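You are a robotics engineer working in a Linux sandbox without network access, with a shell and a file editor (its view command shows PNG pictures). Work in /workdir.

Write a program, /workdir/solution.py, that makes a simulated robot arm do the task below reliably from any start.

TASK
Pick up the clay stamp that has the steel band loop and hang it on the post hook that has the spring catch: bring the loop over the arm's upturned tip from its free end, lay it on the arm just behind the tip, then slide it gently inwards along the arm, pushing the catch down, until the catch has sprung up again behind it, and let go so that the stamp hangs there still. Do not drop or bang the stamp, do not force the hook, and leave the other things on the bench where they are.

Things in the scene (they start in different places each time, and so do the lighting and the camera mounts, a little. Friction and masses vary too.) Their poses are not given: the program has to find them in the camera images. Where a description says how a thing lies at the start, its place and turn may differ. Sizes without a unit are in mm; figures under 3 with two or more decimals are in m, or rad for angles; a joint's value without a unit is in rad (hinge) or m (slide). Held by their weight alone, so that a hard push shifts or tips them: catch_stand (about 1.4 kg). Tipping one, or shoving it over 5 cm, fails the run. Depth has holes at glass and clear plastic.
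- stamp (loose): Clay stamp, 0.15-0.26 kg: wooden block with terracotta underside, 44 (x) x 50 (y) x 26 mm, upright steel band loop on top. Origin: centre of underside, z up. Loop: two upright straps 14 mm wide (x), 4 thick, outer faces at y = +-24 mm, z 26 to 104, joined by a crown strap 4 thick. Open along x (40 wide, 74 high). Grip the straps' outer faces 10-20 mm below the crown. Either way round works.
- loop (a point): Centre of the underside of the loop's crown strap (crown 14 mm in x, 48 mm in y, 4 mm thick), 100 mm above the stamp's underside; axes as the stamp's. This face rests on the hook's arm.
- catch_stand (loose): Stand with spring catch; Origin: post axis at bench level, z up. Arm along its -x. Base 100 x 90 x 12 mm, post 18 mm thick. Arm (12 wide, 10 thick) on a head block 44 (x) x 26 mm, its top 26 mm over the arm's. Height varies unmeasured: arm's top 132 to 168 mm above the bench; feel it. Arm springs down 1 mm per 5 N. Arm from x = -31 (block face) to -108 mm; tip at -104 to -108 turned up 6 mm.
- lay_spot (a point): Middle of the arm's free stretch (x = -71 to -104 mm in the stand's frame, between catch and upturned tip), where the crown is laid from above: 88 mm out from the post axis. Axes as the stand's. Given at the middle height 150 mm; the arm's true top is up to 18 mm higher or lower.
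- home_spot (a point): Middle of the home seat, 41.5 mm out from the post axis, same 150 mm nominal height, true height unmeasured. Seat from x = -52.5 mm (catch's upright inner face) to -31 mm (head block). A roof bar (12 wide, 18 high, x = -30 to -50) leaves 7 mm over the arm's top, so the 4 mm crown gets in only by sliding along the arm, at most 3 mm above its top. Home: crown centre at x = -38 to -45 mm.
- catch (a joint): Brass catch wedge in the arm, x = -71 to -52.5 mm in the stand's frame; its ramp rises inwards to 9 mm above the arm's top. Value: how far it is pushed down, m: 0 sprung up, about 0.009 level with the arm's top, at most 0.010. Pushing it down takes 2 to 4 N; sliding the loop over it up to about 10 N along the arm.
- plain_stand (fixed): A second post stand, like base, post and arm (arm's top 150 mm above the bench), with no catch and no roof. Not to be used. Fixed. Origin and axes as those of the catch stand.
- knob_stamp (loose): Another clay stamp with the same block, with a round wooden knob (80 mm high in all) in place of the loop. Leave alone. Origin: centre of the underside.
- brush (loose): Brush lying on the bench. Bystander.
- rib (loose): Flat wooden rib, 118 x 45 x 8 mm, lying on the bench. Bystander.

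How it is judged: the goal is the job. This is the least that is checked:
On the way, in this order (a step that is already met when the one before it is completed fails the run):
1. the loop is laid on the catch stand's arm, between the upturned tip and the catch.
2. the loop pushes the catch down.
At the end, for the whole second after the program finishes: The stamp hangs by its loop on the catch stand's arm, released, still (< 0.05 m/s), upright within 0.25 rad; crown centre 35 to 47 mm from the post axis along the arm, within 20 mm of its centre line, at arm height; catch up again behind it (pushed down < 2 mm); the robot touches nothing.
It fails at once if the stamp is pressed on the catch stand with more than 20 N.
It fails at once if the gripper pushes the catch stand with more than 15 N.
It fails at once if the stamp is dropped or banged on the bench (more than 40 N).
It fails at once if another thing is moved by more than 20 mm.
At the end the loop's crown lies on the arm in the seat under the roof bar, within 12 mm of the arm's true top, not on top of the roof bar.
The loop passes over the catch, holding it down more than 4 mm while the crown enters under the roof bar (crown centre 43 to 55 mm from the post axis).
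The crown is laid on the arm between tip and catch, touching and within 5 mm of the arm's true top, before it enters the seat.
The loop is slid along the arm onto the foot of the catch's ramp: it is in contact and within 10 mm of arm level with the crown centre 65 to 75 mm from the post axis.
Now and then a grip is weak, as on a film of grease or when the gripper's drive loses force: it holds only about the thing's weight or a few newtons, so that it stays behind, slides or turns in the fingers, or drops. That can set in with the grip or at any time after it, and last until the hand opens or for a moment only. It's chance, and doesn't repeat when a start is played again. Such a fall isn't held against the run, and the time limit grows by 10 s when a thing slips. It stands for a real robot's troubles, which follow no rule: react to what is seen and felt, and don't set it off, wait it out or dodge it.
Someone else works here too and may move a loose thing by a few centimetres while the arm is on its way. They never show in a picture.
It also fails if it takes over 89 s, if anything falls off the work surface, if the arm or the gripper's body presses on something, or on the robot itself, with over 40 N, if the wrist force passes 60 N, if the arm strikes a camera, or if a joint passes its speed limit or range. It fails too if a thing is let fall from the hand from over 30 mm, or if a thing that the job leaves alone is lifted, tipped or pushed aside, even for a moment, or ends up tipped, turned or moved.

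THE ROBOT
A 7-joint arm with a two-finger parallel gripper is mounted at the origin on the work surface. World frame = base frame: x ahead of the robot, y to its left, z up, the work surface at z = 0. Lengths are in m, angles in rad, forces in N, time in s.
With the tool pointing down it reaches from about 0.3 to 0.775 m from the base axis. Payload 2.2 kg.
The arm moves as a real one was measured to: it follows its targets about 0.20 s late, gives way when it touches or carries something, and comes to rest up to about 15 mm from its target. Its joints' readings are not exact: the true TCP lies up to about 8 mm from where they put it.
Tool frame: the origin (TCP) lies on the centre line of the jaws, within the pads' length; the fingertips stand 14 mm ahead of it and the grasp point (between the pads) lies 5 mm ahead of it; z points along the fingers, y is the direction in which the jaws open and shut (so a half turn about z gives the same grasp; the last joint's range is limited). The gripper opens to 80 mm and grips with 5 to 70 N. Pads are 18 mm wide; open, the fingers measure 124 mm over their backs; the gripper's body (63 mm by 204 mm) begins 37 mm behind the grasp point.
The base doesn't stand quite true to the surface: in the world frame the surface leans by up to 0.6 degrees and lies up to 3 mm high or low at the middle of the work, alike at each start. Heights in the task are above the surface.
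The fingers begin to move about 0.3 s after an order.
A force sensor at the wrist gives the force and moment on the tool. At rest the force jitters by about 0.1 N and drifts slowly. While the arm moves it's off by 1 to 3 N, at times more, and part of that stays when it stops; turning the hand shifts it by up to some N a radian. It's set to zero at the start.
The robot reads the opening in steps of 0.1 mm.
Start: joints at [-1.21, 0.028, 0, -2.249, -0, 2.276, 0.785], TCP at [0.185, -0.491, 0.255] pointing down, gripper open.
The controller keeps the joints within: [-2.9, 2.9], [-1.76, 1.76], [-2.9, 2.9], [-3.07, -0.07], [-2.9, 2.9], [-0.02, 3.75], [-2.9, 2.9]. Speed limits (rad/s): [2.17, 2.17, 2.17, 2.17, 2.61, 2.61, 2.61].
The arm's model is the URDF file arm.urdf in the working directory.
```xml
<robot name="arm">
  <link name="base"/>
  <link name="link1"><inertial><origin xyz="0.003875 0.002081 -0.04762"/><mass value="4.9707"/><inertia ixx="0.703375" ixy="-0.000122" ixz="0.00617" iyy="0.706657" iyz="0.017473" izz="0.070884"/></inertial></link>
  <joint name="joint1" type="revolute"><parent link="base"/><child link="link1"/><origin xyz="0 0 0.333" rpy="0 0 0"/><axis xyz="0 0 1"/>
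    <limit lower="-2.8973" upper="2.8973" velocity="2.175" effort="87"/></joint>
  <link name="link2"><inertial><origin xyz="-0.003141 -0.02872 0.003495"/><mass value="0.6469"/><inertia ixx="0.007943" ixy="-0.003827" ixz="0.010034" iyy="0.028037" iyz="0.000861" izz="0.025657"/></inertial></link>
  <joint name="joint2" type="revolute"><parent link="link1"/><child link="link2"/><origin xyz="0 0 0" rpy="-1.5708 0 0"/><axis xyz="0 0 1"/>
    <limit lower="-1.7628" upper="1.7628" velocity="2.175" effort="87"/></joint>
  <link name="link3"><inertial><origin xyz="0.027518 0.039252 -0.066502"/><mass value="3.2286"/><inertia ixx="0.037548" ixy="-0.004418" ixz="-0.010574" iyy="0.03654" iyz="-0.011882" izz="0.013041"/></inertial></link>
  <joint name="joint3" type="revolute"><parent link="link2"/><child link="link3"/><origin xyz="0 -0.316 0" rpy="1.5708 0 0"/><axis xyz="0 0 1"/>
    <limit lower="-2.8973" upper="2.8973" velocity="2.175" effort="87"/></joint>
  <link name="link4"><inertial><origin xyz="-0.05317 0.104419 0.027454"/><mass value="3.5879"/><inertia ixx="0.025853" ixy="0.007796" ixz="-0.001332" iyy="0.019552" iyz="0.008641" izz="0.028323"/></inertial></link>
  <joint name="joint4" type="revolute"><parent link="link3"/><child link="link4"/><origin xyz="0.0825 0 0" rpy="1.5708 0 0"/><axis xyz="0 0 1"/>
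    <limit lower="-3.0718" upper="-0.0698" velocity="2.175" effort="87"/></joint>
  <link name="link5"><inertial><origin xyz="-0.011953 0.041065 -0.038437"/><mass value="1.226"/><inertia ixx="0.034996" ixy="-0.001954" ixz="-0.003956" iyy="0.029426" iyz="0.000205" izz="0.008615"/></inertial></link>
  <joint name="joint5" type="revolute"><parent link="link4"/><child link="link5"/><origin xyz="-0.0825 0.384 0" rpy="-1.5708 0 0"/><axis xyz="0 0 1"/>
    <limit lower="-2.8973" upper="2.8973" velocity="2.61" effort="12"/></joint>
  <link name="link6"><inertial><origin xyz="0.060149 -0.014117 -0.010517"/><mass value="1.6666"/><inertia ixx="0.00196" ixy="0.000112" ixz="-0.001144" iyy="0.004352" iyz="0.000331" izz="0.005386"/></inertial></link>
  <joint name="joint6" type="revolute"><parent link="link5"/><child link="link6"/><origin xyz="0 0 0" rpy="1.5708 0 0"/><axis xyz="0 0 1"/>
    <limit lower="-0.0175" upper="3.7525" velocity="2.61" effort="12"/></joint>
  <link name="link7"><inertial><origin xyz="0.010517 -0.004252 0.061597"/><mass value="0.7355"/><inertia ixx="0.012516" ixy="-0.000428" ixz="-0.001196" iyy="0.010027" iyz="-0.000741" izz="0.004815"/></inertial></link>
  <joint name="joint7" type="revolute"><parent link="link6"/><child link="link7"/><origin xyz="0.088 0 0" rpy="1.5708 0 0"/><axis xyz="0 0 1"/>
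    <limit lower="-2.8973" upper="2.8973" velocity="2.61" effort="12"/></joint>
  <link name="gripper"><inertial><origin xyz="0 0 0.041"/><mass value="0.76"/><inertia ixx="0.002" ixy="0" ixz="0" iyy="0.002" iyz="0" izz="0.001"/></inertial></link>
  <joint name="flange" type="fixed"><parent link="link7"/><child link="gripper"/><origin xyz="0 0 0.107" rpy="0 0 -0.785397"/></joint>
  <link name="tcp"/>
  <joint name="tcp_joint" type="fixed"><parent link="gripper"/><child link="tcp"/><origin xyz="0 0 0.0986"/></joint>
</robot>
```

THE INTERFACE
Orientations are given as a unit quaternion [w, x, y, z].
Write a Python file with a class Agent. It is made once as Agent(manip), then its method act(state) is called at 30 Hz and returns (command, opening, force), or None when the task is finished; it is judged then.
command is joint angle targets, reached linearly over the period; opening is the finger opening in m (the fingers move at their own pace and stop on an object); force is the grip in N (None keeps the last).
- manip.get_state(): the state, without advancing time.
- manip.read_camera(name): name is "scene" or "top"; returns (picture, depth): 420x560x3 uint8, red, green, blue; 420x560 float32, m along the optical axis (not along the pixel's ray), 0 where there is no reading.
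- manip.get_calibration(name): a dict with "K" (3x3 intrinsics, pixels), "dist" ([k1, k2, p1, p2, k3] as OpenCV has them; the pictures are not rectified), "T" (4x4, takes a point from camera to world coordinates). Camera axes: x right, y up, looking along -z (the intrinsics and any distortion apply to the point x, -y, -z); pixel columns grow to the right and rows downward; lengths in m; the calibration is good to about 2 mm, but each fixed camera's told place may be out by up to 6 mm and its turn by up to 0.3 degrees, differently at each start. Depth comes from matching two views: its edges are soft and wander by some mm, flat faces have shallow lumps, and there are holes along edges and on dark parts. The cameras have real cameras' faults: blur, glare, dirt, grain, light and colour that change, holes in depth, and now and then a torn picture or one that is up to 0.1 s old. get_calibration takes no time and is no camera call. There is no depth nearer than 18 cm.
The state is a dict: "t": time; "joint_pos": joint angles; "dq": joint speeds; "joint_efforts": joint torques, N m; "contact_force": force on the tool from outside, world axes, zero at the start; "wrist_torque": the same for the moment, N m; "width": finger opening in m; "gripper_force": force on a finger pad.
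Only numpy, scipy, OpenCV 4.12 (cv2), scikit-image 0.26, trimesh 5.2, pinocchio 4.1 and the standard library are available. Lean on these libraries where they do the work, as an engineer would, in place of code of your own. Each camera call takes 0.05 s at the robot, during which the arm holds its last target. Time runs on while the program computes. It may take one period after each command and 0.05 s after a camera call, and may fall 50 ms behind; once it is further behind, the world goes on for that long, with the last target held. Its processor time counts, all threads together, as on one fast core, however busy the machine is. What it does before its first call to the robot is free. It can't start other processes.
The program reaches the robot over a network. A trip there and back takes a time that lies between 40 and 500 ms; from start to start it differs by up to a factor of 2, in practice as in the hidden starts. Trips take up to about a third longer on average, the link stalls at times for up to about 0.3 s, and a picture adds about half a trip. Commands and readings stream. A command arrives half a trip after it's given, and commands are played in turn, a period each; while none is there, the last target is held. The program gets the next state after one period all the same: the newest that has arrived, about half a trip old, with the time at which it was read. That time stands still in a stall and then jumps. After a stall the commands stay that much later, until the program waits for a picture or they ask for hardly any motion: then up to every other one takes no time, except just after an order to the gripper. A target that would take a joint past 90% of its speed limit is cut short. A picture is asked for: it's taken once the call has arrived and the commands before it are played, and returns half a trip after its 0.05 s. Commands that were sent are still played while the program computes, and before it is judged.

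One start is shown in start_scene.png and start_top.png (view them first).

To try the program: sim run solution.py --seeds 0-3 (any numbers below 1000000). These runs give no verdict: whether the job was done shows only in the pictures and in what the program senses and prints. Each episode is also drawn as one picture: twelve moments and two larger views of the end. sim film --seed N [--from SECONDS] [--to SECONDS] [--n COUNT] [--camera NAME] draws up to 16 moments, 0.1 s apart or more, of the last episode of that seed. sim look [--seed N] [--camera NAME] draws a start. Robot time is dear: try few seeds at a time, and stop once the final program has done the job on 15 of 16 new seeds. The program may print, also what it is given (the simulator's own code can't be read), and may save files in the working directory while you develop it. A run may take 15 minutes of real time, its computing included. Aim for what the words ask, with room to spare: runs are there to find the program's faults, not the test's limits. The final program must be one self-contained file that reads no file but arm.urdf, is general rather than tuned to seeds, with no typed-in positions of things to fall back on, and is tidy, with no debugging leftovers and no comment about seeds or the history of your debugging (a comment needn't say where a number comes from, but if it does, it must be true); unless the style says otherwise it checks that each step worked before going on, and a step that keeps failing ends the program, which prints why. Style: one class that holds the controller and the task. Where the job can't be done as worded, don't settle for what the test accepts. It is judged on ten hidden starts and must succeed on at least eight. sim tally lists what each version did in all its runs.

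View /workdir/start_scene.png

View /workdir/start_top.png

```bash
cd /workdir; ls -la; sim --help; sim run --help; sim film --help; sim look --help; nproc; python -V
```

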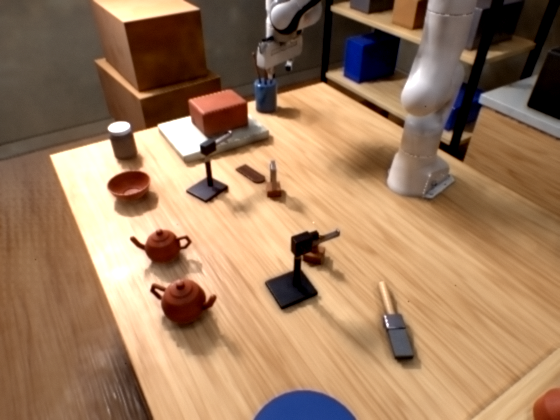

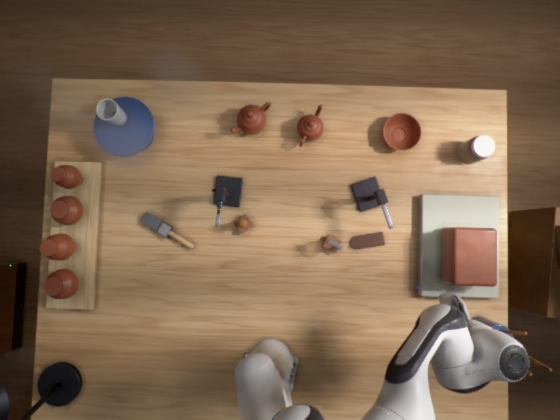

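```text
total 584
drwxr-xr-x  3 agent agent   4096 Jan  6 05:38 .
drwxr-xr-x 23 root  root    4096 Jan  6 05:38 ..
-rw-r--r--  1 agent agent   3571 Jan  1  1970 arm.urdf
drwxr-xr-x  2 agent agent   4096 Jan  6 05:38 pics
-rw-r--r--  1 agent agent 319678 Jan  1  1970 start_scene.png
-rw-r--r--  1 agent agent 257084 Jan  1  1970 start_top.png
usage: sim [-h] {run,look,film,tally} ...

positional arguments:
  {run,look,film,tally}

options:
  -h, --help            show this help message and exit
usage: sim run [-h] [--seeds SEEDS] [--film] program

positional arguments:
  program

options:
  -h, --help     show this help message and exit
  --seeds SEEDS
  --film
usage: sim film [-h] [--seed SEED] [--from START] [--to STOP] [--n N]
                [--camera CAMERA]

options:
  -h, --help       show this help message and exit
  --seed SEED
  --from START
  --to STOP
  --n N
  --camera CAMERA
usage: sim look [-h] [--seed SEED] [--camera CAMERA]

options:
  -h, --help       show this help message and exit
  --seed SEED
  --camera CAMERA
4
Python 3.13.15
```

```bash
cd /workdir; mkdir -p data; cat > grab.py <<'E'
import numpy as np, pickle, os, time
class Agent:
    def __init__(s,m):
        s.m=m
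    def act(s,st):
        m=s.m
        d={'st':st}
        for n in('scene','top'):
            d[n+'_cal']=m.get_calibration(n)
            d[n]=[]
            for i in range(6):
                d[n].append(m.read_camera(n)); print(n,m.get_state()['t'])
        k=len(os.listdir('data'))
        pickle.dump(d,open(f'data/g{k}_{os.getpid()}.pkl','wb'))
        print(k,os.getpid(),st,d['scene_cal'],d['top_cal'])
        return None
E
sim run grab.py --seeds 0-3; ls data pics
```

```text
seed 0: ran (4.17 s)
  peaks (forces smoothed over 0.04 s; joint_speed as a share of its limit): {'wrist_N': 0.05, 'joint_speed': 0.0}
  printed:
    scene 0.175
    scene 0.425
    scene 0.65
    scene 0.9
    scene 1.1333
    scene 1.375
    top 1.6167
    top 1.8583
    top 2.0917
    top 2.3333
    top 2.5667
    top 2.8083
    0 913 {'t': 0.0, 'joint_pos': array([-1.21010197e+00,  2.83589945e-02,  1.03778996e-04, -2.24986573e+00,
           -1.19483925e-08,  2.27628447e+00,  7.85403691e-01]), 'dq': array([-1.26878490e-03, -4.72787157e-04, -1.07369373e-03,  1.63260859e-04,
            9.88724378e-04,  1.65311492e-03,  5.59470554e-05]), 'joint_efforts': array([ 1.00560437e-01, -2.92849832e+01,  1.71893345e-01,  2.11697746e+01,
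            4.74731747e-01,  2.34039799e+00,  1.05031802e-02]), 'contact_force': array([0., 0., 0.]), 'wrist_torque': array([-0.00390947, -0.00252879, -0.00588047]), 'gripper_force': 0.0, 'width': 0.080484} {'K': array([[424.78333333,   0.        , 280.08333333],
           [  0.        , 424.78333333, 207.05      ],
           [  0.        ,   0.        ,   1.        ]]), 'dist': array([0.0079, 0.    , 0.    , 0.    , 0.    ]), 'T': array([[-0.86077972, -0.32579482,  0.39104476,  0.92564737],
           [ 0.50879062, -0.57160713,  0.64373706,  0.70300147],
           [ 0.01379778,  0.75307571,  0.65778917,  0.83622915],
           [ 0.        ,  0.        ,  0.        ,  1.        ]])} {'K': array([[378.28875,   0.     , 278.3625 ],
           [  0.     , 377.825  , 211.3725 ],
           [  0.     ,   0.     ,   1.     ]]), 'dist': array([-5.351e-02,  6.217e-02,  3.000e-05,  8.800e-04, -2.040e-02]), 'T': array([[-7.34829591e-03,  9.98316779e-01, -5.75292159e-02,
             4.44301052e-01],
           [-9.99972851e-01, -7.30461178e-03,  9.69592504e-04,
            -2.22082555e-02],
           [ 5.47731877e-04,  5.75347789e-02,  9.98343352e-01,
             1.25799838e+00],
           [ 0.00000000e+00,  0.00000000e+00,  0.00000000e+00,
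             1.00000000e+00]])}
seed 1: ran (5.5 s)
  peaks (forces smoothed over 0.04 s; joint_speed as a share of its limit): {'wrist_N': 0.05, 'joint_speed': 0.0}
  printed:
    scene 0.25
    scene 0.6083
    scene 0.9583
    scene 1.3
    scene 1.6583
    scene 2.0083
    top 2.3667
    top 2.7
    top 3.0583
    top 3.4083
    top 3.7583
    top 4.1
    3 915 {'t': 0.0, 'joint_pos': array([-1.21009959e+00,  2.83611765e-02,  1.00458642e-04, -2.24986810e+00,
            6.60622121e-07,  2.27629077e+00,  7.85398985e-01]), 'dq': array([-1.08411158e-03, -3.78304669e-06,  1.33572839e-03,  1.25577916e-03,
            1.14724920e-03,  6.94516216e-04,  4.17755749e-04]), 'joint_efforts': array([ 1.04997777e-01, -2.92519652e+01,  1.87766313e-01,  2.12090789e+01,
            5.04143784e-01,  2.35307922e+00,  9.98620672e-03]), 'contact_force': array([0., 0., 0.]), 'wrist_torque': array([ 0.00580291, -0.01327678,  0.00392807]), 'gripper_force': 0.0, 'width': 0.080484} {'K': array([[424.78333333,   0.        , 280.08333333],
           [  0.        , 424.78333333, 207.05      ],
           [  0.        ,   0.        ,   1.        ]]), 'dist': array([0.0079, 0.    , 0.    , 0.    , 0.    ]), 'T': array([[-0.84980186, -0.33675334,  0.40550461,  0.92822597],
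           [ 0.52698413, -0.55908433,  0.64008784,  0.68165093],
           [ 0.01115955,  0.75764233,  0.65257456,  0.79780434],
           [ 0.        ,  0.        ,  0.        ,  1.        ]])} {'K': array([[378.28875,   0.     , 278.3625 ],
           [  0.     , 377.825  , 211.3725 ],
           [  0.     ,   0.     ,   1.     ]]), 'dist': array([-5.351e-02,  6.217e-02,  3.000e-05,  8.800e-04, -2.040e-02]), 'T': array([[-0.02016827,  0.99751515, -0.06750375,  0.42691317],
           [-0.99978963, -0.02037415, -0.00236272, -0.01167048],
           [-0.00373218,  0.0674419 ,  0.99771622,  1.27917276],
           [ 0.        ,  0.        ,  0.        ,  1.        ]])}
seed 2: ran (5.77 s)
  peaks (forces smoothed over 0.04 s; joint_speed as a share of its limit): {'wrist_N': 0.05, 'joint_speed': 0.0}
  printed:
    scene 0.2667
    scene 0.6333
    scene 1.0
    scene 1.3917
    scene 1.7583
    scene 2.125
    top 2.5083
    top 2.8833
    top 3.25
    top 3.625
    top 3.9833
    top 4.3667
    2 916 {'t': 0.0, 'joint_pos': array([-1.21009638e+00,  2.83612579e-02,  1.01989930e-04, -2.24986595e+00,
           -1.92972271e-06,  2.27629268e+00,  7.85400572e-01]), 'dq': array([ 7.81341584e-04,  5.00091540e-04,  7.29025098e-04, -7.57419699e-04,
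            9.91350507e-04,  5.01355654e-05,  2.73790341e-05]), 'joint_efforts': array([ 9.99647790e-02, -2.92822720e+01,  1.38418266e-01,  2.11694145e+01,
            4.83777387e-01,  2.34263888e+00, -2.52110330e-02]), 'contact_force': array([0., 0., 0.]), 'wrist_torque': array([ 0.00146144,  0.00762444, -0.00415256]), 'gripper_force': 0.0, 'width': 0.080484} {'K': array([[424.78333333,   0.        , 280.08333333],
           [  0.        , 424.78333333, 207.05      ],
           [  0.        ,   0.        ,   1.        ]]), 'dist': array([0.0079, 0.    , 0.    , 0.    , 0.    ]), 'T': array([[-0.85312409, -0.3462152 ,  0.39027467,  0.94487581],
           [ 0.5215056 , -0.5450912 ,  0.65643545,  0.7091819 ],
           [-0.01453264,  0.76355132,  0.6455836 ,  0.82190076],
           [ 0.        ,  0.        ,  0.        ,  1.        ]])} {'K': array([[378.28875,   0.     , 278.3625 ],
           [  0.     , 377.825  , 211.3725 ],
           [  0.     ,   0.     ,   1.     ]]), 'dist': array([-5.351e-02,  6.217e-02,  3.000e-05,  8.800e-04, -2.040e-02]), 'T': array([[ 0.0147392 ,  0.99790294, -0.06302765,  0.43837217],
           [-0.99960533,  0.01621332,  0.02294133,  0.00527612],
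           [ 0.02391511,  0.06266463,  0.99774807,  1.28444605],
           [ 0.        ,  0.        ,  0.        ,  1.        ]])}
seed 3: ran (5.0 s)
  peaks (forces smoothed over 0.04 s; joint_speed as a share of its limit): {'wrist_N': 0.05, 'joint_speed': 0.0}
  printed:
    scene 0.225
    scene 0.5333
    scene 0.8333
    scene 1.1417
    scene 1.4583
    scene 1.7583
    top 2.075
    top 2.3833
    top 2.6917
    top 2.9917
    top 3.3
    top 3.6167
    1 917 {'t': 0.0, 'joint_pos': array([-1.21009869e+00,  2.83608295e-02,  9.96119170e-05, -2.24986623e+00,
            3.86503958e-06,  2.27628952e+00,  7.85401322e-01]), 'dq': array([ 0.00012213,  0.00074934, -0.00027702, -0.00046338,  0.00037951,
           -0.00103249, -0.00013731]), 'joint_efforts': array([ 1.33486680e-01, -2.92681721e+01,  1.55656612e-01,  2.11392607e+01,
            4.82918979e-01,  2.36180337e+00,  1.68772095e-02]), 'contact_force': array([0., 0., 0.]), 'wrist_torque': array([-0.00386209, -0.005369  , -0.00821013]), 'gripper_force': 0.0, 'width': 0.080484} {'K': array([[424.78333333,   0.        , 280.08333333],
           [  0.        , 424.78333333, 207.05      ],
           [  0.        ,   0.        ,   1.        ]]), 'dist': array([0.0079, 0.    , 0.    , 0.    , 0.    ]), 'T': array([[-8.54537777e-01, -3.38946048e-01,  3.93548935e-01,
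             9.44106712e-01],
           [ 5.19388328e-01, -5.56234342e-01,  6.48721144e-01,
             6.93739088e-01],
           [-9.76035129e-04,  7.58761447e-01,  6.51367879e-01,
             8.23154548e-01],
           [ 0.00000000e+00,  0.00000000e+00,  0.00000000e+00,
             1.00000000e+00]])} {'K': array([[378.28875,   0.     , 278.3625 ],
           [  0.     , 377.825  , 211.3725 ],
           [  0.     ,   0.     ,   1.     ]]), 'dist': array([-5.351e-02,  6.217e-02,  3.000e-05,  8.800e-04, -2.040e-02]), 'T': array([[ 0.02336483,  0.99919103, -0.03273192,  0.4514067 ],
           [-0.99966665,  0.02299113, -0.01174727, -0.01152355],
           [-0.01098523,  0.03299548,  0.99939513,  1.28525582],
           [ 0.        ,  0.        ,  0.        ,  1.        ]])}
4 run
data:
g0_913.pkl
g1_917.pkl
g2_916.pkl
g3_915.pkl

pics:
```

```bash
cd /workdir; mv data/g0_* data/s0.pkl; mv data/g3_* data/s1.pkl; mv data/g2_* data/s2.pkl; mv data/g1_* data/s3.pkl
cat > v.py <<'E'
import pickle,numpy as np,cv2
def cloud(dep,cal):
    v,u=np.mgrid[:420,:560]
    n=cv2.undistortPoints(np.stack([u,v],-1).reshape(-1,1,2).astype(np.float64),cal['K'],cal['dist']).reshape(420,560,2)
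    p=np.stack([n[...,0]*dep,-n[...,1]*dep,-dep],-1)
    return p@cal['T'][:3,:3].T+cal['T'][:3,3]
if __name__=='__main__':
  for cam,(y0,y1,x0,x1) in (('scene',(100,360,130,450)),('top',(120,320,130,440))):
    rows=[]
    for s in range(4):
        d=pickle.load(open(f'data/s{s}.pkl','rb'))
        im,dep=d[cam][0]
        P=cloud(dep,d[cam+'_cal'])
        h=cv2.applyColorMap(np.clip((P[...,2]+.02)/.22*255,0,255).astype(np.uint8),cv2.COLORMAP_TURBO);h[dep==0]=0
        r=np.hstack([im[y0:y1,x0:x1,::-1],h[y0:y1,x0:x1]])
        rows.append(cv2.resize(r,None,fx=3,fy=3,interpolation=cv2.INTER_NEAREST))
    cv2.imwrite(f'pics/{cam}_a.png',np.vstack(rows[:2]));cv2.imwrite(f'pics/{cam}_b.png',np.vstack(rows[2:]))
E
python v.py
```

View /workdir/pics/scene_a.png

View /workdir/pics/top_a.png

View /workdir/pics/scene_b.png

View /workdir/pics/top_b.png

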